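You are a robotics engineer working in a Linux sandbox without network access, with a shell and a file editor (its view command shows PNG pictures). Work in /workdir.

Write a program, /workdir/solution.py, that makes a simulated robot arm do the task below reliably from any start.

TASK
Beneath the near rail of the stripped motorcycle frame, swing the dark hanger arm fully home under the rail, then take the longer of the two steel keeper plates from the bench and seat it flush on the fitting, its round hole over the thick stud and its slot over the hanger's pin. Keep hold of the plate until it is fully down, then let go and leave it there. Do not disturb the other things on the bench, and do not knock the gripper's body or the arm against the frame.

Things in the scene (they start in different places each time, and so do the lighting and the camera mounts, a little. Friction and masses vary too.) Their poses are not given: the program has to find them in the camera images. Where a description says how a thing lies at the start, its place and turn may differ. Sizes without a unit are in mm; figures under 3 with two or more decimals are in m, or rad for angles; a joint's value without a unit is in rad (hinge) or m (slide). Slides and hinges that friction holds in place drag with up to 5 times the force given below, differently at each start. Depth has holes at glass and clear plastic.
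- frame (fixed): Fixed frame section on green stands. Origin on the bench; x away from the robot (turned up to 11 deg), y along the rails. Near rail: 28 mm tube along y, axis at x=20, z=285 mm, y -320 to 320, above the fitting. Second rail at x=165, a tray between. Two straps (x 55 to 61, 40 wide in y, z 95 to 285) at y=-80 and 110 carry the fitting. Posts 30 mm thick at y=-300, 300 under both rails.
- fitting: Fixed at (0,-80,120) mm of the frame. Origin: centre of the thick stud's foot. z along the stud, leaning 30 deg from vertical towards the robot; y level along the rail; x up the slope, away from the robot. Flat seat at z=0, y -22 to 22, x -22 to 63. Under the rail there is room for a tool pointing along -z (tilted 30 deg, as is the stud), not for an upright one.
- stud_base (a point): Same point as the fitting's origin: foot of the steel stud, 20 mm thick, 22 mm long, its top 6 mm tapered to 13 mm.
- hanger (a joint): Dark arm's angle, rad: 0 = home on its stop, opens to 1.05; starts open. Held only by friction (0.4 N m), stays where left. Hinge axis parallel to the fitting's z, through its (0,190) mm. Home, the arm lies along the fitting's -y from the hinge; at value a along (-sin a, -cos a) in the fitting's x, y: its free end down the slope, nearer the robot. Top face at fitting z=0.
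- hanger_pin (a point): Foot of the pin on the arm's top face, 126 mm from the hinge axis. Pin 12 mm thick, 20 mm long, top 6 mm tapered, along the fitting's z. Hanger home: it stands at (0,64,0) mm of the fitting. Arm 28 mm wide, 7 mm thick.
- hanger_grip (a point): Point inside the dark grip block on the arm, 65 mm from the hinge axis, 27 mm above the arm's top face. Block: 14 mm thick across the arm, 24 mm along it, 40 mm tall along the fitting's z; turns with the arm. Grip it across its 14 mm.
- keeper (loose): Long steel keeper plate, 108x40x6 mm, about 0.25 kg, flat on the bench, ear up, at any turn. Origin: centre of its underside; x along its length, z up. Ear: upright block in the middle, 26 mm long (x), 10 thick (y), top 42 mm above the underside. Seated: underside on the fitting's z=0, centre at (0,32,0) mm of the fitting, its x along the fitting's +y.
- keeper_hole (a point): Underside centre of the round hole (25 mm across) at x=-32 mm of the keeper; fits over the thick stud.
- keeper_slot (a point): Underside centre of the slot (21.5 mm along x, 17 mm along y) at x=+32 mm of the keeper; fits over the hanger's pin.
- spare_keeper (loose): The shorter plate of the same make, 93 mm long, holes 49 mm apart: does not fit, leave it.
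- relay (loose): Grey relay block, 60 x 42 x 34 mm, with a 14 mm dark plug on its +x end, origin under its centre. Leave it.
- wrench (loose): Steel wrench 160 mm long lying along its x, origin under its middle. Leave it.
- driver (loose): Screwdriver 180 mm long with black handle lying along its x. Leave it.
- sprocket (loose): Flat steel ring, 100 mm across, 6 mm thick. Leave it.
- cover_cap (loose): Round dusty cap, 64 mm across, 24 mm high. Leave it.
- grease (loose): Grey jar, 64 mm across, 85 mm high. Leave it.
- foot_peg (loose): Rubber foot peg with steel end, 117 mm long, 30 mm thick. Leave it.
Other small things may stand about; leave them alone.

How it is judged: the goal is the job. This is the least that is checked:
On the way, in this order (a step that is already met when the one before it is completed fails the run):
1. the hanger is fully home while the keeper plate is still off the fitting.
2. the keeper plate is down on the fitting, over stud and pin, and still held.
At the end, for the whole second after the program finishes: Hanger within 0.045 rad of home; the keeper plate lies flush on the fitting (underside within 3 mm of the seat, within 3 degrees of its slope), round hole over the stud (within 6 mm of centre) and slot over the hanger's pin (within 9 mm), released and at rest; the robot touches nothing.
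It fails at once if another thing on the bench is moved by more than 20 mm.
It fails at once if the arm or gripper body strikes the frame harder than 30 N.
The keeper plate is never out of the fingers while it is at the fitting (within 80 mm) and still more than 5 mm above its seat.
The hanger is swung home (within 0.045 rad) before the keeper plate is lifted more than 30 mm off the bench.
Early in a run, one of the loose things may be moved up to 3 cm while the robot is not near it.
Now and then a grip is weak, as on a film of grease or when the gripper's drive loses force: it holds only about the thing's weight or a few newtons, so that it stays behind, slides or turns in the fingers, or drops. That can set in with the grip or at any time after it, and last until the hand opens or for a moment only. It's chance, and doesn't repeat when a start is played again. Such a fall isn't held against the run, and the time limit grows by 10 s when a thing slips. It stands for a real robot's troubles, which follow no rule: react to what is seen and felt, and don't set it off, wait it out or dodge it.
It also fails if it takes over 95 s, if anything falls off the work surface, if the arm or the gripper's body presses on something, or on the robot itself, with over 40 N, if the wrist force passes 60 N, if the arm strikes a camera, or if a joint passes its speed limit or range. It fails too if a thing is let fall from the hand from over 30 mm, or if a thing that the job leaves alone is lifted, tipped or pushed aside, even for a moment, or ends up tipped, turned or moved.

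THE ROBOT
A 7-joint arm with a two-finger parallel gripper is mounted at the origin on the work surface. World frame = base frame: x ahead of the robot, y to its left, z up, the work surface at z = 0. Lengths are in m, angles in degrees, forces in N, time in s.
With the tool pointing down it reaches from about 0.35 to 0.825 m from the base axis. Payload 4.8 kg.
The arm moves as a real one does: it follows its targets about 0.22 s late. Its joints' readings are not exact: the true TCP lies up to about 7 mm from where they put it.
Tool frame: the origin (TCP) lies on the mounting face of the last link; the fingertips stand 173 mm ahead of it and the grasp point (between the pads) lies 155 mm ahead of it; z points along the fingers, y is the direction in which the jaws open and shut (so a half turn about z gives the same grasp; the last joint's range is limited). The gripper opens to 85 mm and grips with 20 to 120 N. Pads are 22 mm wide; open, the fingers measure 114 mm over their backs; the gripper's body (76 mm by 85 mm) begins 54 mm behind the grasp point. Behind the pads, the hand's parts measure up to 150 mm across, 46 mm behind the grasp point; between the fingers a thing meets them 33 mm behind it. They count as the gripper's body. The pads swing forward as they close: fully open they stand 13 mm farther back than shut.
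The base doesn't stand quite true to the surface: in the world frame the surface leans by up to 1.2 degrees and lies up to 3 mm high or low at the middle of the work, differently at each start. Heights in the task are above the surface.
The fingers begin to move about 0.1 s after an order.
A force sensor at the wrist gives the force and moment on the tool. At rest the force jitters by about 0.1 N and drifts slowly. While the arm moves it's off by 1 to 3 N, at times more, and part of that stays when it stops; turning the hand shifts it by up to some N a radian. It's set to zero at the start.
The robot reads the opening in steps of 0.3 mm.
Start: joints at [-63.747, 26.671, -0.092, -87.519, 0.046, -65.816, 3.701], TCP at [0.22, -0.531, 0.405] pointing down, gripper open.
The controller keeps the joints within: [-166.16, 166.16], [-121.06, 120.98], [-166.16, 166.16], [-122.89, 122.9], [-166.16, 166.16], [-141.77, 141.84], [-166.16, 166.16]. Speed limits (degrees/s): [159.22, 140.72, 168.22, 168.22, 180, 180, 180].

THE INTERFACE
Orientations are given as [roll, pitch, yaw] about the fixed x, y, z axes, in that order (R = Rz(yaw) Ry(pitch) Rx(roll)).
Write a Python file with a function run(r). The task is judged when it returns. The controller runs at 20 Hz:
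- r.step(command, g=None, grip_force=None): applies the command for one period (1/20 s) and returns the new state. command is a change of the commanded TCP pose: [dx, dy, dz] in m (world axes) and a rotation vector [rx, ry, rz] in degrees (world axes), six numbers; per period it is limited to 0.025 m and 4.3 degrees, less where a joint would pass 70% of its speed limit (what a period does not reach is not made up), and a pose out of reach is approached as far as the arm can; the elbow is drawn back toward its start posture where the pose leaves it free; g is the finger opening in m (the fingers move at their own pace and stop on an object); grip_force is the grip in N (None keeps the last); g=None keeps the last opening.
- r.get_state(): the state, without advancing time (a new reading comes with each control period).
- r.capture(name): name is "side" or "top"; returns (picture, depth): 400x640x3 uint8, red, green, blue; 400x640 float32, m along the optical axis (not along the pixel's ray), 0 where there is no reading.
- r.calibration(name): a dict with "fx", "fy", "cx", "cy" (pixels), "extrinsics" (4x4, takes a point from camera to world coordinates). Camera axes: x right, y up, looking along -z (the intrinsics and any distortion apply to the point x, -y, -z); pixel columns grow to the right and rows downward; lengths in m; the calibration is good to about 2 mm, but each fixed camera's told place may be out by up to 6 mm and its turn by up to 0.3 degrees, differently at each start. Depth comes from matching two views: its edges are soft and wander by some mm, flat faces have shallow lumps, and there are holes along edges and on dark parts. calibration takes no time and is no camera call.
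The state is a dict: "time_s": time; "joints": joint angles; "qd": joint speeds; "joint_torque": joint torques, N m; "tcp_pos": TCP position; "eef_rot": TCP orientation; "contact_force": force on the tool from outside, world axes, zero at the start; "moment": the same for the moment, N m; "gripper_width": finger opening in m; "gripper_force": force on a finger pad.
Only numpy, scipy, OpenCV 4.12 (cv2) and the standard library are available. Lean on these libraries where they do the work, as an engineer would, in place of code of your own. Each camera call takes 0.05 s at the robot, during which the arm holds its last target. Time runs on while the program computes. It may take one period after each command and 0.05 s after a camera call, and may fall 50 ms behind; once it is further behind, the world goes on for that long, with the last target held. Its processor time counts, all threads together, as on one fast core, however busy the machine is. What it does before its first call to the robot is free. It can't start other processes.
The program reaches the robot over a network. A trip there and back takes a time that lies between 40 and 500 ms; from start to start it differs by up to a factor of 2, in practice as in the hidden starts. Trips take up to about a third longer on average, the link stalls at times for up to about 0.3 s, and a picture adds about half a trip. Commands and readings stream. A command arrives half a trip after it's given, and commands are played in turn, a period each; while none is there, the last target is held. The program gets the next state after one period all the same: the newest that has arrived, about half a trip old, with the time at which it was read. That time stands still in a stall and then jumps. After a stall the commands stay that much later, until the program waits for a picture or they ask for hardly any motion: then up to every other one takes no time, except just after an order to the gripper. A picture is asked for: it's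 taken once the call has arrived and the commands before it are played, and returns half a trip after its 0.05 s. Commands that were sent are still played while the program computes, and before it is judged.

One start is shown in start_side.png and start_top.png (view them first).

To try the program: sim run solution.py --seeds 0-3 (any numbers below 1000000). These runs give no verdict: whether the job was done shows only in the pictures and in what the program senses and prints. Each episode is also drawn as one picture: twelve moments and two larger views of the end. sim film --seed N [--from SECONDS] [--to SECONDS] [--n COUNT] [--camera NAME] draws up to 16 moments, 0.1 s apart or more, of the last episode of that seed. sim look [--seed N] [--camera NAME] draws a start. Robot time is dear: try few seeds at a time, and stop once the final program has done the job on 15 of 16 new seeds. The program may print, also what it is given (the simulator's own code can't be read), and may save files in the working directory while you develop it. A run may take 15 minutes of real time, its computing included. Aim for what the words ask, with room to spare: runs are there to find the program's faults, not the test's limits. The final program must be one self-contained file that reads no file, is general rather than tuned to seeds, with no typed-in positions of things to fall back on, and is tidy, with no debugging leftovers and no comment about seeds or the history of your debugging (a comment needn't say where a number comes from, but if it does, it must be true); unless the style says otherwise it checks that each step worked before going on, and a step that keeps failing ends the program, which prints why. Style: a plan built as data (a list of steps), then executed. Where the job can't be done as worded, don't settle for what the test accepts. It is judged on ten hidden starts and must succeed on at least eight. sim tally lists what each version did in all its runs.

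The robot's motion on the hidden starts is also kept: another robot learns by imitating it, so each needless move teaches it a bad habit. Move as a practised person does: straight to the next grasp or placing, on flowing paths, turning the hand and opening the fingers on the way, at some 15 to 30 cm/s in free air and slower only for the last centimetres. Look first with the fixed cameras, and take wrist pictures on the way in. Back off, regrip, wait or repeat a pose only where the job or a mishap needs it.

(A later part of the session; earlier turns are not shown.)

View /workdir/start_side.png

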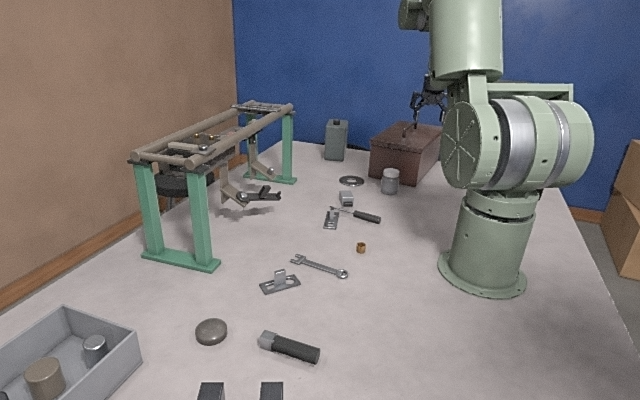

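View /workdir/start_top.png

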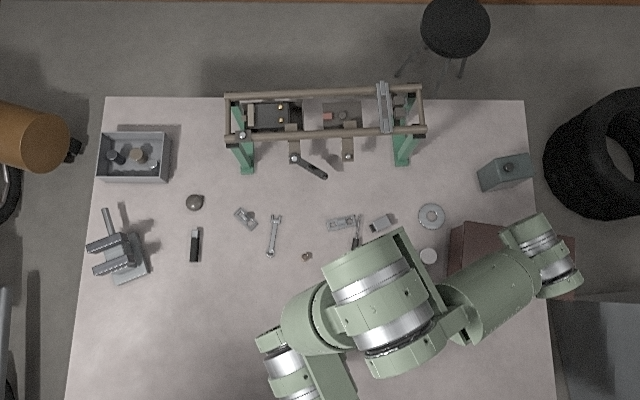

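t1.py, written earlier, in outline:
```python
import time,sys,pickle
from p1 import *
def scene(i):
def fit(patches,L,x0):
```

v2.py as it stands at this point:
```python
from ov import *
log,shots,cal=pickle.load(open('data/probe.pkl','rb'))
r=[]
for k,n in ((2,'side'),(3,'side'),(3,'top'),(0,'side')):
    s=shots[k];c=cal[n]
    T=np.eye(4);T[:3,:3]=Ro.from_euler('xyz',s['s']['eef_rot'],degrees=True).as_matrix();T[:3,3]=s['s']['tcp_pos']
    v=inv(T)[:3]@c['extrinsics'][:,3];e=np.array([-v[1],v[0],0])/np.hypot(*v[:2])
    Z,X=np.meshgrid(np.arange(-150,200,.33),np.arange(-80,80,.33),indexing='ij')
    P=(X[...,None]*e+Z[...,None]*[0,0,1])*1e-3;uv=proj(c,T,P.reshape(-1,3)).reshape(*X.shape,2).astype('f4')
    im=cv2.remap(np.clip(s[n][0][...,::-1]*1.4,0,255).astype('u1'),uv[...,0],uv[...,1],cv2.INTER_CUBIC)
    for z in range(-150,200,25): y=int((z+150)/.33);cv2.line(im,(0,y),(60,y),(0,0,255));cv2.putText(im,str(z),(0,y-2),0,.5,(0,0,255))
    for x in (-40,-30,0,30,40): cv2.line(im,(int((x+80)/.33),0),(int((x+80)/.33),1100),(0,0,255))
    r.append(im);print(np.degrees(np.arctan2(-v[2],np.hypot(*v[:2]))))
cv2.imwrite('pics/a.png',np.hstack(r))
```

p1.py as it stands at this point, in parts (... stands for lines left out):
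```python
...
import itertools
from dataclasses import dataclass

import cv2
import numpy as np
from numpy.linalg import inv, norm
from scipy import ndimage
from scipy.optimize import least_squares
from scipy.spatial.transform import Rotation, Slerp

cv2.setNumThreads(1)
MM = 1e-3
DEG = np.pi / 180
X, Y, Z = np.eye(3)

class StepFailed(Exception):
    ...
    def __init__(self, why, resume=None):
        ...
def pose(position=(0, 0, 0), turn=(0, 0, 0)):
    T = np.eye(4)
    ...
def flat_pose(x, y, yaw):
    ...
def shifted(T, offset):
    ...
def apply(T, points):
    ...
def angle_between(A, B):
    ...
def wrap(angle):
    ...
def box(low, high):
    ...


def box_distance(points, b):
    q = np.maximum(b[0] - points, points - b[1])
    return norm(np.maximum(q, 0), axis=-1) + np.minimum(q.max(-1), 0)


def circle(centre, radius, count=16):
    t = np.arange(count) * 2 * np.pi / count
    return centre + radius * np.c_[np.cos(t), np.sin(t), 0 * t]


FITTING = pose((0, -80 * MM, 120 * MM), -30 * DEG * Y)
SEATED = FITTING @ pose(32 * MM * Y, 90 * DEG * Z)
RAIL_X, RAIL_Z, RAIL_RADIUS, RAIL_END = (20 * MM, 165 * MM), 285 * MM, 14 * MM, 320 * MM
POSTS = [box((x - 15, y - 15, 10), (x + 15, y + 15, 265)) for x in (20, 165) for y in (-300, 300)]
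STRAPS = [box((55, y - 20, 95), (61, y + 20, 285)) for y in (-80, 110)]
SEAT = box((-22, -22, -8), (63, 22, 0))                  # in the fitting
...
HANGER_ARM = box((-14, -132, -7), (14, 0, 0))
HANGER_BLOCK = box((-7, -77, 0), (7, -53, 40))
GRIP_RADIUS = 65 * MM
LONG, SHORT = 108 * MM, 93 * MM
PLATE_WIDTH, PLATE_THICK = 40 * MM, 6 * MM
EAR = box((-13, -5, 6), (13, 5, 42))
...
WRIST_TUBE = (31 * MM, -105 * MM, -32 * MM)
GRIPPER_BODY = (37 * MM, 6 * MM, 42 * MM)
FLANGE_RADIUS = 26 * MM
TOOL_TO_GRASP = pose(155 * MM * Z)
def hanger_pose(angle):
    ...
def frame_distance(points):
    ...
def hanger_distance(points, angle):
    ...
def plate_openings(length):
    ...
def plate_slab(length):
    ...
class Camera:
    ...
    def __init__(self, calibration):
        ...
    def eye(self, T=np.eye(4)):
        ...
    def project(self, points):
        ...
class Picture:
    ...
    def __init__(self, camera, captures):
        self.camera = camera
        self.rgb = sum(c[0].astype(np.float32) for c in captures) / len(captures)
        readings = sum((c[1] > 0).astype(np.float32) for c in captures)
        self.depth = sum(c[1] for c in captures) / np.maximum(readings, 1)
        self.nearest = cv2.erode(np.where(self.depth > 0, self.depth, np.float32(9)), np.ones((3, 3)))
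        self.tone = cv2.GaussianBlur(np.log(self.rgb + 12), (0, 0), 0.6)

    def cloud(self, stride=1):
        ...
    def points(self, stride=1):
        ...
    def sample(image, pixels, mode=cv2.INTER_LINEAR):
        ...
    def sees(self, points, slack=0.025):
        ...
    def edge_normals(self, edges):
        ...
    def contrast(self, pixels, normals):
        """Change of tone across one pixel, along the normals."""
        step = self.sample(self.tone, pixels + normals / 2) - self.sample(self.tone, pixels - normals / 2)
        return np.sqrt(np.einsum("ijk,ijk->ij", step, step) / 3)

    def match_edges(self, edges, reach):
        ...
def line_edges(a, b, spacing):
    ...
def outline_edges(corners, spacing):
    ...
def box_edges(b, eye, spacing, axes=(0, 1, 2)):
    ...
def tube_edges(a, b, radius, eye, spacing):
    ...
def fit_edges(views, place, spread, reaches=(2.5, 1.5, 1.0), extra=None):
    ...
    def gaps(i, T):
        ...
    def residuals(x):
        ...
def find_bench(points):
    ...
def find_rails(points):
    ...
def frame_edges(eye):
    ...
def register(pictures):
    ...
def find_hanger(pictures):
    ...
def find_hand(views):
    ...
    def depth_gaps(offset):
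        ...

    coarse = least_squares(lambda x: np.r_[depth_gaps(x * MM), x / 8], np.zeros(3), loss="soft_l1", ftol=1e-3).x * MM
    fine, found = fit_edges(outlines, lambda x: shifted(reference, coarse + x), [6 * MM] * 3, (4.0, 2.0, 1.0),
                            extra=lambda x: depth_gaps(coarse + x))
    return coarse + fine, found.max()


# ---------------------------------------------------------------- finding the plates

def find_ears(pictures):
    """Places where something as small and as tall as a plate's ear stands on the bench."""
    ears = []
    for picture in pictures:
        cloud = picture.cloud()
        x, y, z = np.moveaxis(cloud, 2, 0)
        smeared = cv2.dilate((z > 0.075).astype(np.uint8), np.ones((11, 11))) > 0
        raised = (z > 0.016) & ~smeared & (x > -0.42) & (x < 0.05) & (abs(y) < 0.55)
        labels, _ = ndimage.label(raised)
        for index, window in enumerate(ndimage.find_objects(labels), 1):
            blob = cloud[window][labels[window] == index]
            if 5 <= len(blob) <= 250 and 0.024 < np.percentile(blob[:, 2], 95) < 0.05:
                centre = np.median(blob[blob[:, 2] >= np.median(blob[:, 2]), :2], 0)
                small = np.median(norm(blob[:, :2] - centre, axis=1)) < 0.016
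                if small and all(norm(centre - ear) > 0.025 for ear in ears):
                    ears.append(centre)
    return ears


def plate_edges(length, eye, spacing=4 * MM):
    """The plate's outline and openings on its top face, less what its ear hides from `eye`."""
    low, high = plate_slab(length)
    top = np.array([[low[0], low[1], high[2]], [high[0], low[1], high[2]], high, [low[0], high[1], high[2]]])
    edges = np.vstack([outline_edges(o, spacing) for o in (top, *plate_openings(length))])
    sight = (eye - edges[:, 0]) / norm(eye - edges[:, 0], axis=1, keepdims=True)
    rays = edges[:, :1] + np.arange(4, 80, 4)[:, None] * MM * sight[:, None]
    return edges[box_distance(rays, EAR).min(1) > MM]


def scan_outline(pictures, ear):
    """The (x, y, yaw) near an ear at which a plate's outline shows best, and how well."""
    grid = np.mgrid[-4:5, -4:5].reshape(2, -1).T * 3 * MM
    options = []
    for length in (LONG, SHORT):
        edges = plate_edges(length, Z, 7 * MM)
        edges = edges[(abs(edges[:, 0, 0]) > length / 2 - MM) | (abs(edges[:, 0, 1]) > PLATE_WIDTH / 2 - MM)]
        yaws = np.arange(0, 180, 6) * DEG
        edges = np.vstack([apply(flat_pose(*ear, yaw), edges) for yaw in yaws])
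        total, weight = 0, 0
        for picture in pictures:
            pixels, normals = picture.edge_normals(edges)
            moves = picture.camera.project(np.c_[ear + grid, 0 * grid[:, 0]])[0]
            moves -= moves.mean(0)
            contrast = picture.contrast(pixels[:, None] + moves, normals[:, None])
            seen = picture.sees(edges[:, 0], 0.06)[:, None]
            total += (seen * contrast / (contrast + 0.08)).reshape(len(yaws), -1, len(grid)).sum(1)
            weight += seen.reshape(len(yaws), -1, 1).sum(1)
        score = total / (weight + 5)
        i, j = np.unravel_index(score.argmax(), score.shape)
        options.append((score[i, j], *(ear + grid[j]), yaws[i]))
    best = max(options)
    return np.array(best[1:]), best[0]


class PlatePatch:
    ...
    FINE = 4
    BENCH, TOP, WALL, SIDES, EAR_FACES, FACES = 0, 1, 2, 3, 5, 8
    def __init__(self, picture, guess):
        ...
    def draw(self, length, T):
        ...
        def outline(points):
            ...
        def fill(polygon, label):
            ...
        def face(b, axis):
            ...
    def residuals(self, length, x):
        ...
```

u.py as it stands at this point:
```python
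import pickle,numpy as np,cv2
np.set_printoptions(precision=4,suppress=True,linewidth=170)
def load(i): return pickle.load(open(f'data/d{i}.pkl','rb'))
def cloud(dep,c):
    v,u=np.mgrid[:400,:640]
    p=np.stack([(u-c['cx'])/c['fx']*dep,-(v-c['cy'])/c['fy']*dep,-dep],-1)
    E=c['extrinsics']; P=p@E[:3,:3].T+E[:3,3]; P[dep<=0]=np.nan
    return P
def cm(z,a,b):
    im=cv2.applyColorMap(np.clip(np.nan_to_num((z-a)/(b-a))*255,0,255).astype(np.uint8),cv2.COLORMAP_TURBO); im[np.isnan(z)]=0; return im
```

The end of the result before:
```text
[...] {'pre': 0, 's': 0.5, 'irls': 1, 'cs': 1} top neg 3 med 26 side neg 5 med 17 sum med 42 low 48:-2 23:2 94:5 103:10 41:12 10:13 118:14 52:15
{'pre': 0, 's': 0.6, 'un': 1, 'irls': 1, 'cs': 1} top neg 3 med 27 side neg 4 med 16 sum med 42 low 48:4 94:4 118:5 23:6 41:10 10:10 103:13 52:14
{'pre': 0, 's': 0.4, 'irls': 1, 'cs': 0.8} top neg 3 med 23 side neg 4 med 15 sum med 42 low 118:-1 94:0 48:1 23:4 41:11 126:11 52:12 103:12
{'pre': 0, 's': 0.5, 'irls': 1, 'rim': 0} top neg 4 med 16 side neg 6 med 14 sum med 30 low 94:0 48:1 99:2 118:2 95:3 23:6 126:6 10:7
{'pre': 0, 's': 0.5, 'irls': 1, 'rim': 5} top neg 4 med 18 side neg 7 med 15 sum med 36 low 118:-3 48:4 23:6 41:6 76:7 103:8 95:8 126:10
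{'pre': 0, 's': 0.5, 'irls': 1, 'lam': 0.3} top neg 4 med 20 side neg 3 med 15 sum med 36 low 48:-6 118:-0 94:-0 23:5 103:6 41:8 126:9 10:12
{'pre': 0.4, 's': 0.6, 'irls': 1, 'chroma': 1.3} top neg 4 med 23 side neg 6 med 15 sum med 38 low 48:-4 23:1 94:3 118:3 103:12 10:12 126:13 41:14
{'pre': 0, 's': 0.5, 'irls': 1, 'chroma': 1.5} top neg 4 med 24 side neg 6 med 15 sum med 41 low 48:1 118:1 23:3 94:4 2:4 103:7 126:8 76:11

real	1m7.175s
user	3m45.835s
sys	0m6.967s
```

```bash
cd /workdir; cat > v2.py <<'E'
from t1 import *
from u import cm
P=np.vstack([scene(i)[0][k].points() for i in range(0,40,2) for k in (0,)])
P=P[(P[:,2]>.27)&(P[:,2]<.4)&(P[:,0]>-.06)&(P[:,0]<.05)&(abs(P[:,1])<.36)]
for y in range(-350,350,20):
    q=P[abs(P[:,1]*1e3-y)<10]
    if len(q)>20: print(y,len(q),np.percentile(q[:,0],1).round(3),np.percentile(q[:,2],97).round(3))
E
python3 v2.py
python3 - <<'E'
s=open('p1.py').read()
s=s[:s.index("# ---------------------------------------------------------------- finding the plates")]
s=s.replace("self.tone = cv2.GaussianBlur(np.log(self.rgb + 12), (0, 0), 0.6)","self.tone = np.log(self.rgb + 12)\n        self.soft_tone = cv2.GaussianBlur(self.tone, (0, 0), 0.6)")
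s=s.replace("step = self.sample(self.tone, pixels + normals / 2) - self.sample(self.tone, pixels - normals / 2)","step = self.sample(self.soft_tone, pixels + normals / 2) - self.sample(self.soft_tone, pixels - normals / 2)")
s=s.replace("from scipy.spatial.transform import Rotation, Slerp","from scipy.spatial.transform import Rotation")
open('a1.py','w').write(s)
E
cat > a2.py <<'E'
# ---------------------------------------------------------------- finding the plates

def find_ears(clouds):
    """Places where something as small and as tall as a plate's ear stands on the bench."""
    ears = []
    for cloud in clouds:
        x, y, z = np.moveaxis(cloud, 2, 0)
        smeared = cv2.dilate((z > 0.075).astype(np.uint8), np.ones((9, 9))) > 0
        labels, _ = ndimage.label((z > 0.016) & ~smeared & (x > -0.45) & (x < 0.15) & (abs(y) < 0.6))
        for index, window in enumerate(ndimage.find_objects(labels), 1):
            blob = cloud[window][labels[window] == index]
            if 5 <= len(blob) <= 250 and 0.024 < np.percentile(blob[:, 2], 95) < 0.05:
                centre = np.median(blob[blob[:, 2] >= np.median(blob[:, 2]), :2], 0)
                small = np.median(norm(blob[:, :2] - centre, axis=1)) < 0.016
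                if small and all(norm(centre - ear) > 0.025 for ear in ears):
                    ears.append(centre)
    return ears


def plate_edges(length, eye, spacing):
    """The plate's outline and openings on its top face, less what its ear hides from `eye`."""
    top = box_face(plate_slab(length), 2, 1)
    edges = np.vstack([outline_edges(o, spacing) for o in (top, *plate_openings(length))])
    sight = (eye - edges[:, 0]) / norm(eye - edges[:, 0], axis=1, keepdims=True)
    rays = edges[:, :1] + np.arange(4, 80, 4)[:, None] * MM * sight[:, None]
    return edges[box_distance(rays, EAR).min(1) > MM]


def outline_scores(pictures, edge_sets, moves, slack):
    """How well each set of edges shows in the pictures (0 to 1) when shifted by each of the moves."""
    total, weight = 0, 0
    for picture, sets in zip(pictures, edge_sets):
        edges = sets.reshape(-1, 2, 3)
        pixels, normals = picture.edge_normals(edges)
        centre = edges[:, 0].mean(0)
        shifts = picture.camera.project(centre + moves)[0] - picture.camera.project(centre)[0]
        contrast = picture.contrast(pixels[:, None] + shifts, normals[:, None])
        seen = picture.sees(edges[:, 0], slack)[:, None]
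        total += (seen * contrast / (contrast + 0.08)).reshape(len(sets), -1, len(moves)).sum(1)
        weight += seen.reshape(len(sets), -1, 1).sum(1)
    return total / (weight + 5)


def scan_outline(pictures, ear):
    """The (x, y, yaw) near an ear at which a plate's outline shows best, and how well."""
    moves = np.mgrid[-3:4, -4:5, 0:1].reshape(3, -1).T * 3 * MM
    yaws = np.arange(0, 180, 6) * DEG
    options = []
    for length in (LONG, SHORT):
        outline = outline_edges(box_face(plate_slab(length), 2, 1), 9 * MM)
        sets = np.array([apply(flat_pose(*ear, yaw), outline) for yaw in yaws])
        scores = outline_scores(pictures, [sets] * len(pictures), moves, 0.06)
        i, j = np.unravel_index(scores.argmax(), scores.shape)
        options.append((scores[i, j], *(ear + moves[j, :2]), yaws[i]))
    best = max(options)
    return np.array(best[1:]), best[0]


class PlatePatch:
    """The pixels around a plate on the bench, compared with drawings in which each face has one colour."""

    FINE = 4
    BENCH, WALL, SIDES, TOP, EAR_FACES, FACES = 0, 1, 2, 4, 5, 8
    UNIT = np.array([MM, MM, 1.5 * DEG])

    def __init__(self, picture, guess):
        self.camera = picture.camera
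        around = plate_slab(LONG + 0.016) + [[0, -0.008, 0], [0, 0.008, 0]]
        corners = [apply(flat_pose(*guess), box_corners(b)) for b in (around, EAR * [1.3, 1.8, 1.1])]
        outlines = [self.camera.project(c)[0] for c in corners]
        self.origin = np.floor(np.vstack(outlines).min(0)) - 2
        self.size = (np.ceil(np.vstack(outlines).max(0)) + 3 - self.origin).astype(int)
        area = np.zeros(self.size[::-1], np.uint8)
        for outline in outlines:
            cv2.fillConvexPoly(area, cv2.convexHull(np.round(outline - self.origin).astype(np.int32)), 1)
        pixels = np.dstack(np.meshgrid(*map(np.arange, self.size))) + self.origin
        nearest = cv2.erode(picture.sample(picture.nearest, pixels, cv2.INTER_NEAREST), np.ones((3, 3)))
        inside = ((pixels >= 0) & (pixels < picture.depth.shape[::-1])).all(2)
        self.mask = (area > 0) & inside & (nearest > self.camera.project(corners[0])[1].min() - 0.06)
        self.visible = self.mask.sum() / area.sum()
        red, green, blue = picture.sample(picture.tone, pixels)[self.mask].T.astype(float)
        self.channels = (red + 2 * green + blue) / 4, blue - (red + green) / 2
        self.slope = (pixels[self.mask] - self.origin) / self.size - 0.5
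        v, u = np.indices(self.size[::-1] * self.FINE) // self.FINE
        self.bins = (v * self.size[0] + u) * self.FACES
        self.noise = None

    def draw(self, length, T):
        """The share of each face in each pixel, and terms for the light on the bevelled rim."""
        labels = np.zeros(self.bins.shape, np.uint8)
        eye = self.camera.eye(T)

        def outline(points):
            pixels = self.camera.project(apply(T, points))[0]
            return ((pixels - self.origin + 0.5) * self.FINE - 0.5).astype(np.float32)

        def fill(polygon, label):
            cv2.fillConvexPoly(labels, np.round(polygon * 16).astype(np.int32), label, cv2.LINE_8, 4)

        def fill_box(b, first_label):
            for axis in range(3):
                fill(outline(box_face(b, axis, int(eye[axis] > 0))), first_label + axis)

        fill_box(plate_slab(length), self.SIDES)
        for opening in plate_openings(length):
            upper = outline(opening)
            fill(upper, self.WALL)
            area, through = cv2.intersectConvexConvex(upper, outline(opening - PLATE_THICK * Z))
            if area > 0:
                fill(through, self.BENCH)
        fill_box(EAR, self.EAR_FACES)
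        shares = np.bincount((self.bins + labels).ravel(), minlength=self.size.prod() * self.FACES)
        shares = shares.reshape(*self.size[::-1], self.FACES).astype(np.float32) / self.FINE ** 2
        rim = np.gradient(shares[..., self.TOP:].sum(2))
        return np.dstack([shares, *rim, np.hypot(*rim)])

    def residuals(self, length, x):
        drawing = self.draw(length, flat_pose(*x))
        soft = cv2.GaussianBlur(drawing, (5, 5), 0.6)
        # The cameras sharpen brightness and blur colour.
        layers = 2 * soft - cv2.GaussianBlur(soft, (7, 7), 1.2), cv2.GaussianBlur(drawing, (7, 7), 1.0)
        designs = [np.hstack([layer[self.mask], self.slope]) for layer in layers]

        def gaps(design, values, weights):
            values = values - values.mean()
            weighted = design.T * weights
            return values - design @ np.linalg.solve(weighted @ design + 0.02 * np.eye(len(weighted)), weighted @ values)

        first = np.array([gaps(d, v, 1.0) for d, v in zip(designs, self.channels)])
        if self.noise is None:
            self.noise = 2.25 * np.median(abs(first), 1, keepdims=True) + 0.003
        weights = 1 / (1 + (first / self.noise) ** 2)
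        return (np.array(list(map(gaps, designs, self.channels, weights))) / self.noise).ravel()

    def cost(self, length, x):
        return np.log1p(self.residuals(length, x) ** 2).sum()

    def fit(self, length, guess):
        def residuals(step):
            return np.r_[self.residuals(length, guess + step * self.UNIT), step / 3]

        def jacobian(step):
            here = residuals(step)
            return np.stack([residuals(step + e) - here for e in np.eye(3)], 1)

        result = least_squares(residuals, np.zeros(3), jacobian, loss="cauchy", max_nfev=4, x_scale=4, ftol=5e-3)
        return guess + result.x * self.UNIT


HALF_TURN = np.array([0, 0, np.pi])


@dataclass
class Plate:
    """A plate seen on the bench, with the evidence for its being the long one and for the way it points."""
    place: np.ndarray        # x, y, yaw
    weight: float            # how well the place was seen
    long: float              # above zero: the long plate
    heading: float           # above zero: the slot is at the +x end

    def add(self, other):
        """Take in another sighting of the same plate; its place counts only if the plate has not moved."""
        turned = abs(wrap(other.place[2] - self.place[2])) > np.pi / 2
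        change = other.place + turned * HALF_TURN - self.place
        change[2] = wrap(change[2])
        self.long += other.long
        self.heading += -other.heading if turned else other.heading
        if norm(change[:2]) < 0.006 and abs(change[2]) < 8 * DEG:
            self.weight += other.weight
            self.place = self.place + change * other.weight / self.weight

    def pose(self):
        return flat_pose(*(self.place + (self.heading < 0) * HALF_TURN))


def judge_plate(patch, guess):
    short = patch.fit(SHORT, guess)
    places = [patch.fit(LONG, guess)]
    short_cost = min(patch.cost(SHORT, short + turn) for turn in (0, HALF_TURN))
    if patch.cost(LONG, places[0]) < short_cost + 40:
        places.append(patch.fit(LONG, places[0] + HALF_TURN) - HALF_TURN)
    ahead, reverse = (min(patch.cost(LONG, x + turn) for x in places) for turn in (0, HALF_TURN))
    long = short_cost - min(ahead, reverse)
    steepness = patch.camera.eye()[2] / norm(patch.camera.eye(flat_pose(*guess)))
    return Plate(np.mean(places, 0) if long > 0 else short, (patch.visible * steepness) ** 2, long, reverse - ahead)


def find_plates(pictures, hanger_angle):
    clouds = [p.cloud() for p in pictures]
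    low_points = []
    for cloud in clouds:
        points = cloud[(cloud[..., 2] < 0.09) & (abs(cloud[..., 0] + 0.15) < 0.36) & (abs(cloud[..., 1]) < 0.66)]
        high = np.flatnonzero(points[:, 2] > 0.05)
        low_points.append(np.delete(points, high[hanger_distance(points[high], hanger_angle) < 0.02], 0))
    plates = []
    for ear in find_ears(clouds):
        near = [p[(abs(p[:, 0] - ear[0]) < 0.06) & (abs(p[:, 1] - ear[1]) < 0.06)] for p in low_points]
        heights = [p[norm(p[:, :2] - ear, axis=1) < 0.022, 2] for p in near]
        tops = [h.max() for h in heights if (h > 0.016).sum() >= 5]
        if not tops or not 0.028 < tops[-1] < 0.06 or sum((h > 0.055).sum() for h in heights) > 15:
            continue
        guess, score = scan_outline(pictures, ear)
        local = apply(inv(flat_pose(*guess)), np.vstack(near))
        ends = local[(abs(abs(local[:, 0]) - 0.034) < 0.012) & (abs(local[:, 1]) < 0.02), 2]
        if score < 0.3 or np.sum(ends > 0.016) > 0.27 * len(ends):
            continue
        patches = [PlatePatch(p, guess) for p in pictures]
        sightings = sorted((judge_plate(p, guess) for p in patches if p.visible > 0.35), key=lambda s: -s.weight)
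        for other in sightings[1:]:
            sightings[0].add(other)
        plates += sightings[:1]
    return plates


def find_held_plate(pictures, expected):
    """The pose of the plate in the fingers, where it may have slid and turned in the plane of the pads."""
    def edges_for(picture, T):
        eye = picture.camera.eye(T)
        lower = box_edges(plate_slab(LONG), eye, 4 * MM, axes=(0, 1))
        edges = np.vstack([plate_edges(LONG, eye, 4 * MM), lower[lower[:, 0, 2] < MM]])
        return edges[abs(edges[:, 0, 0]) > 0.016]

    def in_pads(x, z, pitch):
        return expected @ pose((x, 0, z + EAR_GRIP), pitch * Y) @ pose(-EAR_GRIP * Z)

    pitches = np.arange(-24, 25, 3) * DEG
    slides = np.mgrid[-6:7, 0:1, -10:4].reshape(3, -1).T * 2 * MM
    outlines = [edges_for(p, expected) for p in pictures]
    sets = [np.array([apply(in_pads(0, 0, pitch), edges) for pitch in pitches]) for edges in outlines]
    scores = outline_scores(pictures, sets, slides @ expected[:3, :3].T, 0.035)
    scores -= 0.03 * np.log1p((norm(slides, axis=1) / 0.008) ** 2 + (pitches[:, None] / (6 * DEG)) ** 2)
    i, j = np.unravel_index(scores.argmax(), scores.shape)
    coarse = in_pads(slides[j, 0], slides[j, 2], pitches[i])
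    spread = [2 * MM, 0.7 * MM, 2 * MM, 0.3 * DEG, 1.5 * DEG, 0.3 * DEG]
    x, found = fit_edges(list(zip(pictures, outlines)), lambda x: coarse @ pose(x[:3], x[3:]), spread, (1.5, 1.0))
    return coarse @ pose(x[:3], x[3:]), found.max()


# ---------------------------------------------------------------- paths

PERIOD = 0.05
FREE_SPEED, NEAR_SPEED, TURN_SPEED = 0.28, 0.09, 72 * DEG
DOWN = pose(turn=np.pi * X)

# Spheres (x, y, z, radius) that cover the hand and wrist, about the grasp point, and a held plate.
HAND_SPHERES = MM * np.array(
    [(0, 0, z, 34) for z in range(-290, -160, 20)] + [(0, 0, z, 40) for z in range(-150, -80, 15)] + [(0, 0, -347, 65)]
    + [(0, side * y, z, r) for side in (-1, 1)
       for y, z, r in ((50, -72, 21), (46, -53, 21), (34, -34, 19), (22, -12, 13), (22, 7, 12))])
PLATE_SPHERES = MM * np.array([(x, y, 3, 11) for x in range(-45, 46, 15) for y in (-11, 11)])
HINGE_BRACKET = box((-24, 166, -18), (63, 214, 8))       # in the fitting
STUD_AND_PIN = box((-10, -10, 0), (10, 70, 22))          # in the fitting
ON_THE_RAILS = [box((30, -290, 215), (190, 290, 300)), box((-8, -235, 275), (195, -175, 320)),
                box((-5, 230, 275), (60, 295, 320)), box((-12, -325, 0), (200, -275, 12)),
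                box((-12, 275, 0), (200, 325, 12))]


def to_coordinates(T):
    """A hand pose as position, lean (2 angles) and yaw: in these, straight paths never unwind the wrist."""
    axis = np.cross(-Z, T[:3, 2])
    lean = axis / max(norm(axis), 1e-9) * np.arctan2(norm(axis), -T[2, 2])
    upright = pose(turn=-lean) @ T
    return np.r_[T[:3, 3], lean[:2], np.arctan2(upright[1, 0], upright[0, 0])]


def from_coordinates(q):
    return pose(q[:3], (q[3], q[4], 0)) @ pose(turn=q[5] * Z) @ DOWN


def backed_off(T, distance):
    return T @ pose(-distance * Z)


def route(start, legs):
    """One pose per period along (pose, speed) legs, with rounded corners and a soft start and stop."""
    knots = np.array([to_coordinates(T) for T in [start] + [T for T, _ in legs]])
    steps = np.diff(knots, axis=0)
    durations = np.maximum(norm(steps[:, :3], axis=1) / [v for _, v in legs], norm(steps[:, 3:], axis=1) / TURN_SPEED)
    times = np.r_[0, np.cumsum(durations + 1e-6)]
    window = np.hanning(11 if times[-1] > 0.4 else 6)[1:-1]
    half = len(window) // 2
    clock = np.arange(1 - half, np.ceil(times[-1] / PERIOD) + half + 1) * PERIOD
    samples = np.stack([np.interp(clock, times, k) for k in knots.T], 1)
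    samples = ndimage.convolve1d(samples, window / window.sum(), axis=0, mode="nearest")
    return [from_coordinates(q) for q in samples]


def clearance(poses, spheres, hanger_angle):
    """The least gap between the spheres, carried through the poses, and the frame with its hanger."""
    points = np.vstack([apply(T, spheres[:, :3]) for T in poses])
    in_fitting = apply(inv(FITTING), points)
    gaps = [frame_distance(points), hanger_distance(points, hanger_angle)]
    gaps += [box_distance(points, b) for b in ON_THE_RAILS]
    gaps += [box_distance(in_fitting, b) for b in (HINGE_BRACKET, STUD_AND_PIN)]
    return (np.min(gaps, 0) - np.tile(spheres[:, 3], len(poses))).min()


def travel(start, leave, arrive, spheres, hanger_angle, base):
    """A path over the `leave` and `arrive` legs, bowed between them as little as the frame and the arm's base allow."""
    a, b = to_coordinates(leave[-1][0] if leave else start), to_coordinates(arrive[0][0])
    options = []
    for bow in np.arange(0, 0.2, 0.02):
        vias = []
        for share in (0.25, 0.5, 0.75):
            q = a + share * (b - a)
            outward = q[:2] - base
            q[:2] += outward * max(0.0, 0.45 / norm(outward) - 1) * np.sin(share * np.pi)
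            q[0] -= bow * np.sin(share * np.pi) ** 0.5
            vias.append((from_coordinates(q), FREE_SPEED))
        path = route(start, leave + vias + arrive)
        away = [T for T in path if min(norm(T[:3, 3] - end[:3, 3]) for end in (start, path[-1])) > 0.045]
        gap = clearance(away, spheres, hanger_angle) if away else np.inf
        if gap > 0.016:
            return path
        options.append((gap - 0.02 * bow, path))
    gap, path = max(options, key=lambda option: option[0])
    if gap < 0.002:
        raise StepFailed("there is no path that clears the frame")
    return path


# ---------------------------------------------------------------- the arm

class Arm:
    """Streams poses of the grasp point, given in the frame's coordinates, and keeps the latest readings."""

    def __init__(self, robot):
        self.robot = robot
        self.state = robot.get_state()
        self.frame = np.eye(4)           # the frame's pose in the arm's own world
        self.command = self.reading()
        self.zero_force = np.zeros(3)

    def reading(self):
        turn = Rotation.from_euler("xyz", self.state["eef_rot"], degrees=True)
        return pose(self.state["tcp_pos"], turn.as_rotvec())

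    def target(self):
        return inv(self.frame) @ self.command @ TOOL_TO_GRASP

    def actual(self):
        return inv(self.frame) @ self.reading() @ TOOL_TO_GRASP

    def base(self):
        return inv(self.frame)[:2, 3]

    def width(self):
        return self.state["gripper_width"]

    def force(self):
        return (self.state["contact_force"] - self.zero_force) @ self.frame[:3, :3]

    def tare(self):
        self.zero_force = np.array(self.state["contact_force"])

    def step(self, T=None, opening=None, grip=None):
        goal = self.command if T is None else self.frame @ T @ inv(TOOL_TO_GRASP)
        move = goal[:3, 3] - self.command[:3, 3]
        turn = Rotation.from_matrix(goal[:3, :3] @ self.command[:3, :3].T).as_rotvec()
        share = 1 / max(1, norm(move) / 0.024, norm(turn) / (4.2 * DEG))
        self.state = self.robot.step(share * np.r_[move, turn / DEG], opening, grip)
        position = self.command[:3, 3] + share * move
        self.command = pose(turn=share * turn) @ self.command
        self.command[:3, 3] = position

    def follow(self, path, opening=None, grip=None, watch=None, force_limit=18):
        """Run along a path; on meeting something, go back to where the hand was just before and fail."""
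        trail = [self.actual()] * 3
        for T in path:
            self.step(T, opening, grip)
            trail.append(self.actual())
            if norm(self.force()) > force_limit:
                for _ in range(8):
                    self.step(trail[-4])
                raise StepFailed("the hand met something on its way")
            if watch:
                watch()

    def settle(self, tolerance=2 * MM, watch=None):
        """Let the arm catch up with its target; make up any motion that the controller cut short."""
        for _ in range(3):
            goal, positions = self.target(), []
            for _ in range(24):
                actual = self.actual()
                if norm(actual[:3, 3] - goal[:3, 3]) < tolerance and angle_between(actual, goal) < 0.8 * DEG:
                    return
                positions.append(actual[:3, 3])
                if len(positions) > 12 and np.ptp(positions[-8:], axis=0).max() < 0.4 * MM:
                    break
                self.follow([goal], watch=watch)
            self.command = self.reading()
            self.follow(route(self.target(), [(goal, NEAR_SPEED)]), watch=watch)
        raise StepFailed("the arm does not reach its target")

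    def close(self, grip, path=()):
        """Shut the fingers, while running out a last correction, until they stand still."""
        widths = []
        for T in itertools.chain(path, itertools.repeat(None, 40)):
            self.step(T, 0.0, grip)
            widths.append(self.width())
            still = len(widths) > 5 and np.ptp(widths[-3:]) < 0.4 * MM
            if T is None and still and (self.state["gripper_force"] > 0.5 * grip or len(widths) > 20):
                break
        return self.width()

    def release(self, opening):
        for _ in range(20):
            self.step(opening=opening)
            if self.width() > opening - 0.008:
                return
        raise StepFailed("the fingers do not open")


# ---------------------------------------------------------------- the job

BLOCK_GRIP, EAR_GRIP = 31 * MM, 31 * MM          # heights of the grasp point on the block and on the ear
BLOCK_OPENING, EAR_OPENING = 44 * MM, 34 * MM
BLOCK_FORCE, EAR_FORCE = 30, 60
HOVER = 31 * MM                                  # of the plate's underside over the seat; the stud is 22 mm long


def block_grasp(angle):
    """The hand on the grip block, leaning a little towards the hinge, which keeps the wrist off the arm's base."""
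    return hanger_pose(angle) @ pose((0, -GRIP_RADIUS, BLOCK_GRIP), -12 * DEG * X) @ pose(turn=90 * DEG * Z) @ DOWN


def ear_grasp(half_turns, lean=0.0):
    """The hand on the ear, in the plate's coordinates; it may lean in the plane of the pads."""
    return pose(EAR_GRIP * Z, lean * Y) @ pose(turn=half_turns * np.pi * Z) @ DOWN


class Job:
    def __init__(self, robot):
        self.robot = robot
        self.cameras = {name: Camera(robot.calibration(name)) for name in ("top", "side")}
        self.arm = None
        self.pictures = []
        self.hanger = None       # the hanger's angle
        self.plates = []
        self.hold = None         # the hand's pose in the held plate's coordinates
        self.misses = 0          # tries at seating the plate that ended on top of the stud or pin

    # -- looking

    def look(self, count=1):
        """Take pictures with both cameras; returns them with the tool's pose at the time of each."""
        views = []
        for name, camera in self.cameras.items():
            captures = [self.robot.capture(name) for _ in range(count)]
            self.arm.state = self.robot.get_state()
            views.append((Picture(camera, captures), self.arm.actual() @ inv(TOOL_TO_GRASP)))
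        self.pictures = [picture for picture, _ in views]
        return views

    def look_at_hand(self):
        """Take pictures and correct the link between the frame and the arm's readings."""
        offset, found = find_hand(self.look())
        print("hand", (offset / MM).round(1), round(found, 2))  #DBG
        if found < 0.3 or norm(offset) > 0.025:
            raise StepFailed("the hand is not seen where it should be")
        self.arm.frame = self.arm.frame @ pose(-offset)

    def update_plates(self):
        plates = find_plates(self.pictures, self.hanger)
        for old in self.plates:
            same = [p for p in plates if norm(p.place[:2] - old.place[:2]) < 0.045]
            if same:
                same[0].add(old)
            elif not self.pictures[-1].sees(np.array([[*old.place[:2], 0.025]]), 0.04)[0]:
                plates.append(old)
        self.plates = plates
        print("plates", [((p.place * [1e3, 1e3, 1 / DEG]).round(1), round(p.long), round(p.heading)) for p in plates])  #DBG

    def keeper(self):
        keeper = max(self.plates, key=lambda plate: plate.long, default=None)
        spare_seen = any(plate.long < -30 for plate in self.plates if plate is not keeper)
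        if keeper is None or keeper.long < (-15 if spare_seen else 10):
            raise StepFailed("the long plate is not seen lying on the bench", resume="look for the plate")
        return keeper

    # -- steps

    def survey(self):
        self.arm = Arm(self.robot)
        for name, camera in self.cameras.items():
            camera.place = Camera(self.robot.calibration(name)).place
        self.look(2)
        self.arm.frame = register(self.pictures)
        self.hanger = find_hanger(self.pictures)
        print("frame", self.arm.frame[:3, 3].round(3), "hanger", round(self.hanger, 3))  #DBG
        self.update_plates()

    def reach_hanger(self):
        arm, goal = self.arm, block_grasp(self.hanger)
        arrive = [(backed_off(goal, 0.07), FREE_SPEED), (backed_off(goal, 0.025), 0.16), (goal, NEAR_SPEED)]
        if norm(arm.target()[:3, 3] - goal[:3, 3]) < 0.08:
            self.look()
            self.hanger = find_hanger(self.pictures)
            arm.release(BLOCK_OPENING)
            path = route(arm.target(), [(block_grasp(self.hanger), NEAR_SPEED)])
        else:
            path = travel(arm.target(), [], arrive, HAND_SPHERES, self.hanger, arm.base())
        arm.follow(path, BLOCK_OPENING, BLOCK_FORCE)
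        arm.settle(3 * MM)

    def grip_hanger(self):
        arm = self.arm
        self.look_at_hand()
        arm.tare()
        path = route(arm.target(), [(block_grasp(self.hanger), 0.05)])
        arm.follow(path[:2])
        width = arm.close(BLOCK_FORCE, path[2:])
        if abs(width - 14 * MM) > 4 * MM:
            arm.release(BLOCK_OPENING)
            raise StepFailed("the fingers did not close on the grip block", resume="reach the hanger")

    def swing_hanger(self):
        """Carry the block along its arc, yielding to any pull off it, and press on until the stop is felt."""
        arm = self.arm
        angle, speed, give, drags = self.hanger, 0.0, np.zeros(3), []
        while angle > -0.12:
            local = arm.force() @ hanger_pose(angle)[:3, :3]
            push, actual = -local[0], apply(inv(hanger_pose(0)), arm.actual()[:3, 3])
            reached = np.arctan2(-actual[0], -actual[1])
            print(f"  sw {arm.state['time_s']:.2f} {angle:.3f} {reached:.3f}", local.round(1), (give / MM).round(1), round(arm.width() / MM, 1), round(arm.state['gripper_force'], 1)) if 0 else None  #DBG
            if reached > 0.05:
                drags.append(push)
            elif push > min(max(drags[-5:], default=0) + 9, 44):
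                break
            if arm.width() > 20 * MM or norm(local) > 46:
                arm.step(shifted(arm.actual(), local / norm(local) @ hanger_pose(angle)[:3, :3].T * MM))
                arm.release(BLOCK_OPENING)
                raise StepFailed("the hanger did not follow the hand", resume="reach the hanger")
            speed = min(speed + 0.15, 0.85, max(0.1, 3.5 * (angle - 0.01)))
            angle -= speed * PERIOD
            give[1:] += 0.02 * MM * np.sign(local[1:]) * np.maximum(abs(local[1:]) - 4, 0)
            arm.step(shifted(block_grasp(angle), hanger_pose(angle)[:3, :3] @ give))
        arm.step(shifted(block_grasp(reached), hanger_pose(reached)[:3, :3] @ give))
        arm.release(EAR_OPENING)

    def check_hanger(self):
        self.look_at_hand()
        self.hanger = find_hanger(self.pictures)
        print("hanger", round(self.hanger, 3))  #DBG
        if self.hanger > 0.03:
            raise StepFailed("the hanger is not home", resume="reach the hanger")
        self.hanger = 0.0
        self.update_plates()

    def look_for_plate(self):
        """After a mishap: lift the hand out of the cameras' way and look again."""
        arm = self.arm
        arm.release(EAR_OPENING)
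        clear = backed_off(arm.target(), 0.07)
        arm.follow(route(arm.target(), [(clear, 0.15), (shifted(clear, (-0.03, 0, 0.02)), 0.15)]))
        arm.settle(0.01)
        self.look(2)
        self.update_plates()

    def choose_grasp(self, plate):
        """The grasp that needs the least turning and leaning, within the wrist's range and clear of the frame."""
        start_yaw = to_coordinates(self.arm.target())[5]
        outward = plate[:2, 3] - self.arm.base()
        wrist_centre = np.arctan2(outward[1], outward[0]) + 8 * DEG
        options = []
        for half_turns in (0, 1):
            yaw, seat_yaw = (to_coordinates(T @ ear_grasp(half_turns))[5] for T in (plate, SEATED))
            if abs(yaw - wrist_centre) < 150 * DEG:
                turning = abs(yaw - start_yaw) + abs(seat_yaw - yaw)
                # Rolling about the ear's length tips the plate as it is lifted, so it is the last resort.
                options += [(turning + 20 * np.hypot(lean, 2.5 * roll) * DEG, half_turns, lean * DEG, roll * DEG)
                            for lean in range(-35, 36, 7) for roll in range(-24, 25, 6)]
        for margin in (0.014, 0.007):
            for _, half_turns, lean, roll in sorted(options):
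                hold = ear_grasp(half_turns, lean)
                goal = plate @ pose(EAR_GRIP * Z, roll * X) @ pose(-EAR_GRIP * Z) @ hold
                if goal[0, 2] > -0.05 and clearance([goal, backed_off(goal, 0.03)], HAND_SPHERES, self.hanger) > margin:
                    print("grasp", half_turns, lean / DEG, roll / DEG, margin)  #DBG
                    return hold, goal
        raise StepFailed("the plate lies too far under the frame to be gripped")

    def reach_plate(self):
        arm = self.arm
        self.hold, goal = self.choose_grasp(self.keeper().pose())
        start = arm.target()
        at_frame = clearance([start], HAND_SPHERES, self.hanger) < 0.01
        leave = [(backed_off(start, 0.05), 0.16)] if at_frame else []
        arrive = [(backed_off(goal, 0.07), FREE_SPEED), (backed_off(goal, 0.03), 0.16), (goal, NEAR_SPEED)]
        arm.tare()
        arm.follow(travel(start, leave, arrive, HAND_SPHERES, self.hanger, arm.base()), EAR_OPENING)
        arm.settle(3 * MM)

    def grip_plate(self):
        if abs(self.arm.close(EAR_FORCE) - 11 * MM) > 5 * MM:
            raise StepFailed("the fingers did not close on the plate's ear")

    def watch_plate(self):
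        if self.arm.width() < 6 * MM:
            raise StepFailed("the plate slipped out of the fingers", resume="look for the plate")

    def hand_over_seat(self, height, offset=(0, 0, 0)):
        return SEATED @ pose(height * Z + offset) @ self.hold

    def carry_plate(self):
        arm = self.arm
        start = arm.target()
        plate = np.c_[apply(inv(self.hold), PLATE_SPHERES[:, :3]), PLATE_SPHERES[:, 3]]
        leave = [(backed_off(start, 0.015), NEAR_SPEED), (backed_off(start, 0.065), 0.18)]
        arrive = [(self.hand_over_seat(HOVER + 0.025, 0.02 * Y), FREE_SPEED), (self.hand_over_seat(HOVER), NEAR_SPEED)]
        path = travel(start, leave, arrive, np.vstack([HAND_SPHERES, plate]), self.hanger, arm.base())
        arm.follow(path, watch=self.watch_plate, force_limit=30)
        arm.settle(3 * MM, self.watch_plate)

    def aim_plate(self):
        self.look_at_hand()
        self.watch_plate()
        hand = self.arm.actual()
        plate, found = find_held_plate(self.pictures, hand @ inv(self.hold))
        d = self.hold @ inv(hand) @ plate  #DBG
        print("held", (d[:3, 3] / MM).round(1), Rotation.from_matrix(d[:3, :3]).as_rotvec(degrees=True).round(1), round(found, 2))  #DBG
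        self.hold = inv(plate) @ hand

    def seat_plate(self):
        """Lower the plate along the stud, yielding sideways to the tapers, until it bears on the seat."""
        arm = self.arm
        arm.tare()
        height, give = HOVER - 0.005, np.zeros(3)
        arm.follow(route(arm.target(), [(self.hand_over_seat(height), 0.04)]), watch=self.watch_plate)
        pressed = 0
        while pressed < 4 and height > -0.012:
            self.watch_plate()
            force = arm.force() @ SEATED[:3, :3]
            reached = (inv(SEATED) @ arm.actual() @ inv(self.hold))[2, 3]
            give[:2] += 0.03 * MM * np.sign(force[:2]) * np.maximum(abs(force[:2]) - 1.5, 0)
            speed = 0.018 if reached > 0.004 and height > 0.002 else 0.008
            height -= PERIOD * speed * np.clip(1 - force[2] / 12, -1, 1)
            pressed = pressed + 1 if force[2] > 8 else 0
            arm.step(self.hand_over_seat(height, give))
        print("seat", round(reached / MM, 1), (give / MM).round(1), force.round(1))  #DBG
        if reached > 0.004 or not pressed:
            self.misses += 1
            arm.follow(route(arm.target(), [(self.hand_over_seat(HOVER, give), 0.05)]), force_limit=40)
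            arm.settle()
            raise StepFailed("the plate did not go down on the seat")

    def let_go(self):
        arm = self.arm
        arm.release(EAR_OPENING)
        start = arm.target()
        arm.tare()
        arm.follow(route(start, [(backed_off(start, 0.04), 0.14), (shifted(backed_off(start, 0.07), -0.015 * X), 0.2)]))

    def check_result(self):
        self.look()
        plate, found = find_held_plate(self.pictures, SEATED)
        d = inv(SEATED) @ plate  #DBG
        print("end", (d[:3, 3] / MM).round(1), Rotation.from_matrix(d[:3, :3]).as_rotvec(degrees=True).round(1), round(found, 2), round(find_hanger(self.pictures), 3))  #DBG


@dataclass(frozen=True)
class Step:
    name: str
    action: object
    retry_from: str = None       # the step to go back to when this one fails; by default, itself
    mishap_only: bool = False    # skipped unless another step goes back to it


PLAN = [
    Step("survey the bench", Job.survey),
    Step("reach the hanger", Job.reach_hanger),
    Step("grip the hanger", Job.grip_hanger),
    Step("swing the hanger home", Job.swing_hanger),
    Step("check the hanger", Job.check_hanger),
    Step("look for the plate", Job.look_for_plate, mishap_only=True),
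    Step("reach the plate", Job.reach_plate, retry_from="look for the plate"),
    Step("grip the plate", Job.grip_plate, retry_from="look for the plate"),
    Step("carry the plate", Job.carry_plate),
    Step("aim the plate", Job.aim_plate),
    Step("seat the plate", Job.seat_plate, retry_from="aim the plate"),
    Step("let go", Job.let_go),
    Step("check the result", Job.check_result),
]
MAX_FAILURES = 4


def run(r):
    job = Job(r)
    names = [step.name for step in PLAN]
    failures = dict.fromkeys(names, 0)
    index = 0
    while index < len(PLAN):
        step = PLAN[index]
        try:
            print(f"[{r.get_state()['time_s']:.2f}] {step.name}")  #DBG
            step.action(job)
        except StepFailed as failure:
            failures[step.name] += 1
            print(f"{step.name}: {failure}")
            if failures[step.name] >= MAX_FAILURES:
                print(f"Stopping: '{step.name}' keeps failing.")
                return
            index = names.index(failure.resume or step.retry_from or step.name)
        else:
            index += 1
            while index < len(PLAN) and PLAN[index].mishap_only:
                index += 1
    print("The hanger is home and the plate is seated.")
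E
python3 - <<'E'
s=open('a1.py').read()
s=s.replace('''def circle(centre''','''def box_corners(b):
    return np.array(list(itertools.product(*b.T)))


def box_face(b, axis, side):
    corners = box_corners(b)
    return corners[corners[:, axis] == b[side, axis]][[0, 1, 3, 2]]


def circle(centre''')
open('work.py','w').write(s+open('a2.py').read())
E
cat > t6.py <<'E'
import time,pickle
from work import *
np.set_printoptions(precision=1,suppress=True,linewidth=190)
class FR:
    def __init__(s,d): s.d=d;s.k=0
    def get_state(s): return s.d['state']
    def calibration(s,n): return s.d[n+'_cal']
    def capture(s,n): s.k+=1;return s.d[n][s.k%2]
for i in range(40):
    print(i,end=' ');j=Job(FR(pickle.load(open(f'data/d{i}.pkl','rb'))));t=time.process_time();j.survey();t1=time.process_time()
    try:
        j.hanger=0;j.arm.command=j.arm.frame@block_grasp(0)@inv(TOOL_TO_GRASP);j.choose_grasp(j.keeper().pose())
    except StepFailed as e: print('FAIL',e)
    print('   t',round(t1-t,2),round(time.process_time()-t1,2))
E
export OMP_NUM_THREADS=1 OPENBLAS_NUM_THREADS=1; python3 t6.py | paste - - - - | sed 's/array//g;s/frame.*hanger//'
```

```text
-330 41 0.01 0.282
-310 1444 -0.002 0.302
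-290 1557 -0.004 0.303
-270 988 0.002 0.303
-250 829 0.007 0.302
-230 1105 0.007 0.303
-210 1199 0.006 0.309
-190 1853 0.005 0.311
-170 1200 0.006 0.308
-150 792 0.005 0.302
-130 858 0.006 0.303
-110 1045 0.007 0.303
-90 1615 0.006 0.303
-70 1660 0.006 0.302
-50 1073 0.007 0.302
-30 1019 0.006 0.303
-10 1057 0.005 0.303
10 842 0.006 0.303
30 829 0.006 0.302
50 819 0.005 0.303
70 1045 0.006 0.303
90 1432 0.007 0.303
110 1707 0.007 0.303
130 1590 0.007 0.302
150 1549 0.008 0.301
170 1568 0.007 0.302
190 1533 0.007 0.302
210 1562 0.007 0.302
230 1701 0.006 0.305
250 1550 0.003 0.313
270 1386 0.001 0.312
290 1545 -0.005 0.304
310 1354 -0.002 0.302
330 43 0.009 0.288
0  0.864	plates [(([-78.5, 179.7,   7.7]), 199, 27), (([-123.6, -231.9,  128.2]), -109, 1)]	grasp 0 0.0 0.0 0.014	   t 0.71 0.0
1  0.634	plates [(([-136.3,  338.1,    1.4]), 262, 33), (([-212.9,   34.8,   98.2]), -239, -8)]	grasp 0 0.0 0.0 0.014	   t 0.73 0.0
2  0.49	plates [(([ -86.6, -170.4,   35.5]), 98, -20), (([-258.9,   84.8,  171.9]), -429, 0)]	grasp 1 0.0 0.0 0.014	   t 0.75 0.0
3  0.75	plates [(([-147.5, -305.8,  122.5]), 63, -11), (([-248.4,  131.9,  144.6]), -254, 0)]	grasp 1 0.0 0.0 0.014	   t 0.69 0.0
4  0.757	plates [(([-208.3,   79. ,  132.6]), 162, 47), (([-284.7,  263.1,  168.9]), -544, -17)]	grasp 0 0.0 0.0 0.014	   t 0.74 0.0
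5  0.512	plates [(([-96. , -17.7, 158.7]), -274, -23), (([-198.1, -364.4,   82.1]), 8, 2)]	grasp 0 0.0 0.0 0.014	   t 0.61 0.0
6  0.652	plates [(([ -5.6, 178.1,  90.1]), 110, -15), (([-104.4, -130.9,  160. ]), -85, -9)]	grasp 1 -7.0 12.0 0.014	   t 0.69 0.03
7  0.883	plates [(([ -73.9, -143.9,   32.7]), 162, -35), (([-179.1, -310.7,   67.6]), -251, -6)]	grasp 1 0.0 0.0 0.014	   t 0.68 0.0
8  0.942	plates [(([-140.6, -166.2,   58.8]), 164, 29), (([-188. ,  229.9,   26.7]), -490, -12)]	grasp 0 0.0 0.0 0.014	   t 0.72 0.0
9  0.756	plates [(([ -63.6, -338.8,   92.5]), 84, 18), (([-178.3, -123.3,   88.6]), -185, 26)]	grasp 0 -7.0 0.0 0.014	   t 0.68 0.0
10  0.54	plates [(([-145. ,  236. ,  169.9]), 223, 65), (([-195.7, -203.7,   54.8]), -130, 16)]	grasp 0 0.0 0.0 0.014	   t 0.67 0.0
11  0.77	plates [(([-169.1,  416. ,    6.1]), 333, -81), (([-141.4,  -74.2,  155.9]), -233, -10)]	grasp 1 0.0 0.0 0.014	   t 0.66 0.0
12  0.652	plates [(([  52.4, -487.7,  137.5]), -2, -1), (([-142. ,   44.3,   59.9]), -295, 7)]	grasp 0 0.0 0.0 0.014	   t 0.69 0.0
13  0.736	plates [(([-214.8,    5.2,   47.1]), -311, -15), (([-259.8, -147.7,  133.5]), 121, -24)]	grasp 0 0.0 0.0 0.014	   t 0.7 0.0
14  0.792	plates [(([-116.3,  -97.7,  150. ]), 30, -4), (([-105.8,  376.9,   51.3]), -544, 25)]	grasp 0 0.0 0.0 0.014	   t 0.66 0.0
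15  0.742	plates [(([ -32.5, -210.5,  173.8]), 63, -10), (([-249.5,  218.3,   21.6]), -499, 45)]	grasp 0 -7.0 0.0 0.014	   t 0.69 0.0
16  0.775	plates [(([-58.4, 131. ,  28.1]), 211, -32), (([-185.9, -199.3,   61.1]), -78, 1)]	grasp 1 21.0 0.0 0.014	   t 0.68 0.01
17  0.562	plates [(([-249.7,  154.4,   16.1]), -334, 2), (([-261.4,  -43.5,   95.7]), 44, 15)]	grasp 0 0.0 0.0 0.014	   t 0.65 0.0
18  0.948	plates [(([-159. ,  154.1,   24.9]), 155, 28), (([-275.5, -185.9,   95.5]), 10, -1), (([-360.7,  259.9,  152.2]), -465, 44)]	grasp 0 0.0 0.0 0.014	   t 0.8 0.0
19  0.608	plates [(([-139.8,   29.7,  122.2]), 94, -10), (([-188.5,  253.2,  155.4]), -405, -8)]	grasp 1 0.0 0.0 0.014	   t 0.62 0.0
20  0.664	plates [(([-156.2,  -16.2,  105.2]), -260, -6), (([-235.3, -353.9,   47.8]), 39, 6)]	grasp 0 0.0 0.0 0.014	   t 0.59 0.0
21  0.769	plates [(([-151.1,   76.9,  162.3]), 157, 53), (([-262.3, -304.5,  164.3]), -172, -3)]	grasp 0 0.0 0.0 0.014	   t 0.66 0.0
22  0.685	plates [(([-185.6, -153.2,   47.3]), 149, -41), (([-192.4,  232.8,  158.2]), -455, -9), (([ 99.6, 598.7,  13.3]), -27, 18)]	grasp 1 0.0 0.0 0.014	   t 0.96 0.0
23  0.776	plates [(([-109.1,  -74.4,   23.9]), -268, -10), (([-179.3,  117.7,   77.7]), 294, 66)]	grasp 0 0.0 0.0 0.014	   t 0.66 0.0
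24  0.736	plates [(([-105.7, -100.1,   90.9]), 120, 27), (([-179.8,  234. ,  148.6]), -669, 52)]	grasp 0 0.0 0.0 0.014	   t 0.71 0.0
25  0.731	plates [(([-100.4,  -10.3,   51.4]), -247, -25), (([-114.2, -240.9,   11.2]), 51, 19)]	grasp 0 0.0 0.0 0.014	   t 0.63 0.0
26  0.868	plates [(([-163.5,  -17.8,   20.1]), 154, 41), (([-326.2, -294.2,  170.5]), -201, -6)]	grasp 0 0.0 0.0 0.014	   t 0.68 0.0
27  0.914	plates [(([-155.5,   12.5,  106. ]), 129, -20), (([-217.8,  161.1,  117.3]), -240, 21)]	grasp 1 0.0 0.0 0.014	   t 0.67 0.0
28  0.477	plates [(([-165. ,  118.5,   38.2]), 157, 24), (([-159.3, -305.9,  120.8]), -203, -1)]	grasp 0 0.0 0.0 0.014	   t 0.58 0.0
29  0.516	plates [(([-230.2,  199.3,  162.6]), -501, 33)]	FAIL the long plate is not seen lying on the bench	   t 0.49 0.0
30  0.856	plates [(([-132.3, -131.1,  151.5]), 143, -3), (([-168.9,  259. ,  155.3]), -388, 40)]	grasp 0 0.0 0.0 0.014	   t 0.62 0.0
31  0.795	plates [(([-189.2,  -80.4,  155.3]), 98, 20), (([-211.5, -202.5,   60.7]), -100, 26)]	grasp 1 0.0 0.0 0.014	   t 0.7 0.0
32  0.797	plates [(([-146.6,  -24.7,   48.1]), -270, 18), (([-210.4,  393.5,  134.1]), 296, 87)]	grasp 0 0.0 0.0 0.014	   t 0.67 0.0
33  0.755	plates [(([-200.1,   38.7,   46.9]), -298, -11), (([-250. , -300.2,   77.1]), 68, -3)]	grasp 1 0.0 0.0 0.014	   t 0.57 0.0
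34  0.69	plates [(([-46.6, 200.2,   1.2]), 228, 35), (([-157.6, -226.4,   81. ]), -173, -3)]	grasp 0 -7.0 0.0 0.014	   t 0.72 0.0
35  0.505	plates [(([-170.5,    7.5,  101.8]), 86, 22), (([-211.5, -111.6,  154.2]), -125, 14)]	grasp 0 0.0 0.0 0.014	   t 0.65 0.0
36  0.807	plates [(([-94.4, 117.4, 106.1]), 103, -29), (([-171.7, -103.1,   51.8]), -136, 36)]	grasp 1 -14.0 6.0 0.014	   t 0.65 0.01
37  0.621	plates [(([-142.3,  -86.7,   59.6]), 92, -31), (([-185.8,   99.8,   85.9]), -262, 24), (([126.1, 590. ,  -2.4]), 87, 10)]	grasp 1 0.0 0.0 0.014	   t 0.91 0.0
38  0.929	plates [(([-186.5,  389.4,  145.7]), 235, -50), (([-251.1,  117.7,   81.3]), -176, 9)]	grasp 0 0.0 0.0 0.014	   t 0.72 0.0
39  0.747	plates [(([-153.7, -189. ,  177.1]), 82, 28), (([-194.7,  247.6,   94.9]), -572, 7)]	grasp 1 0.0 0.0 0.014	   t 0.62 0.0
```

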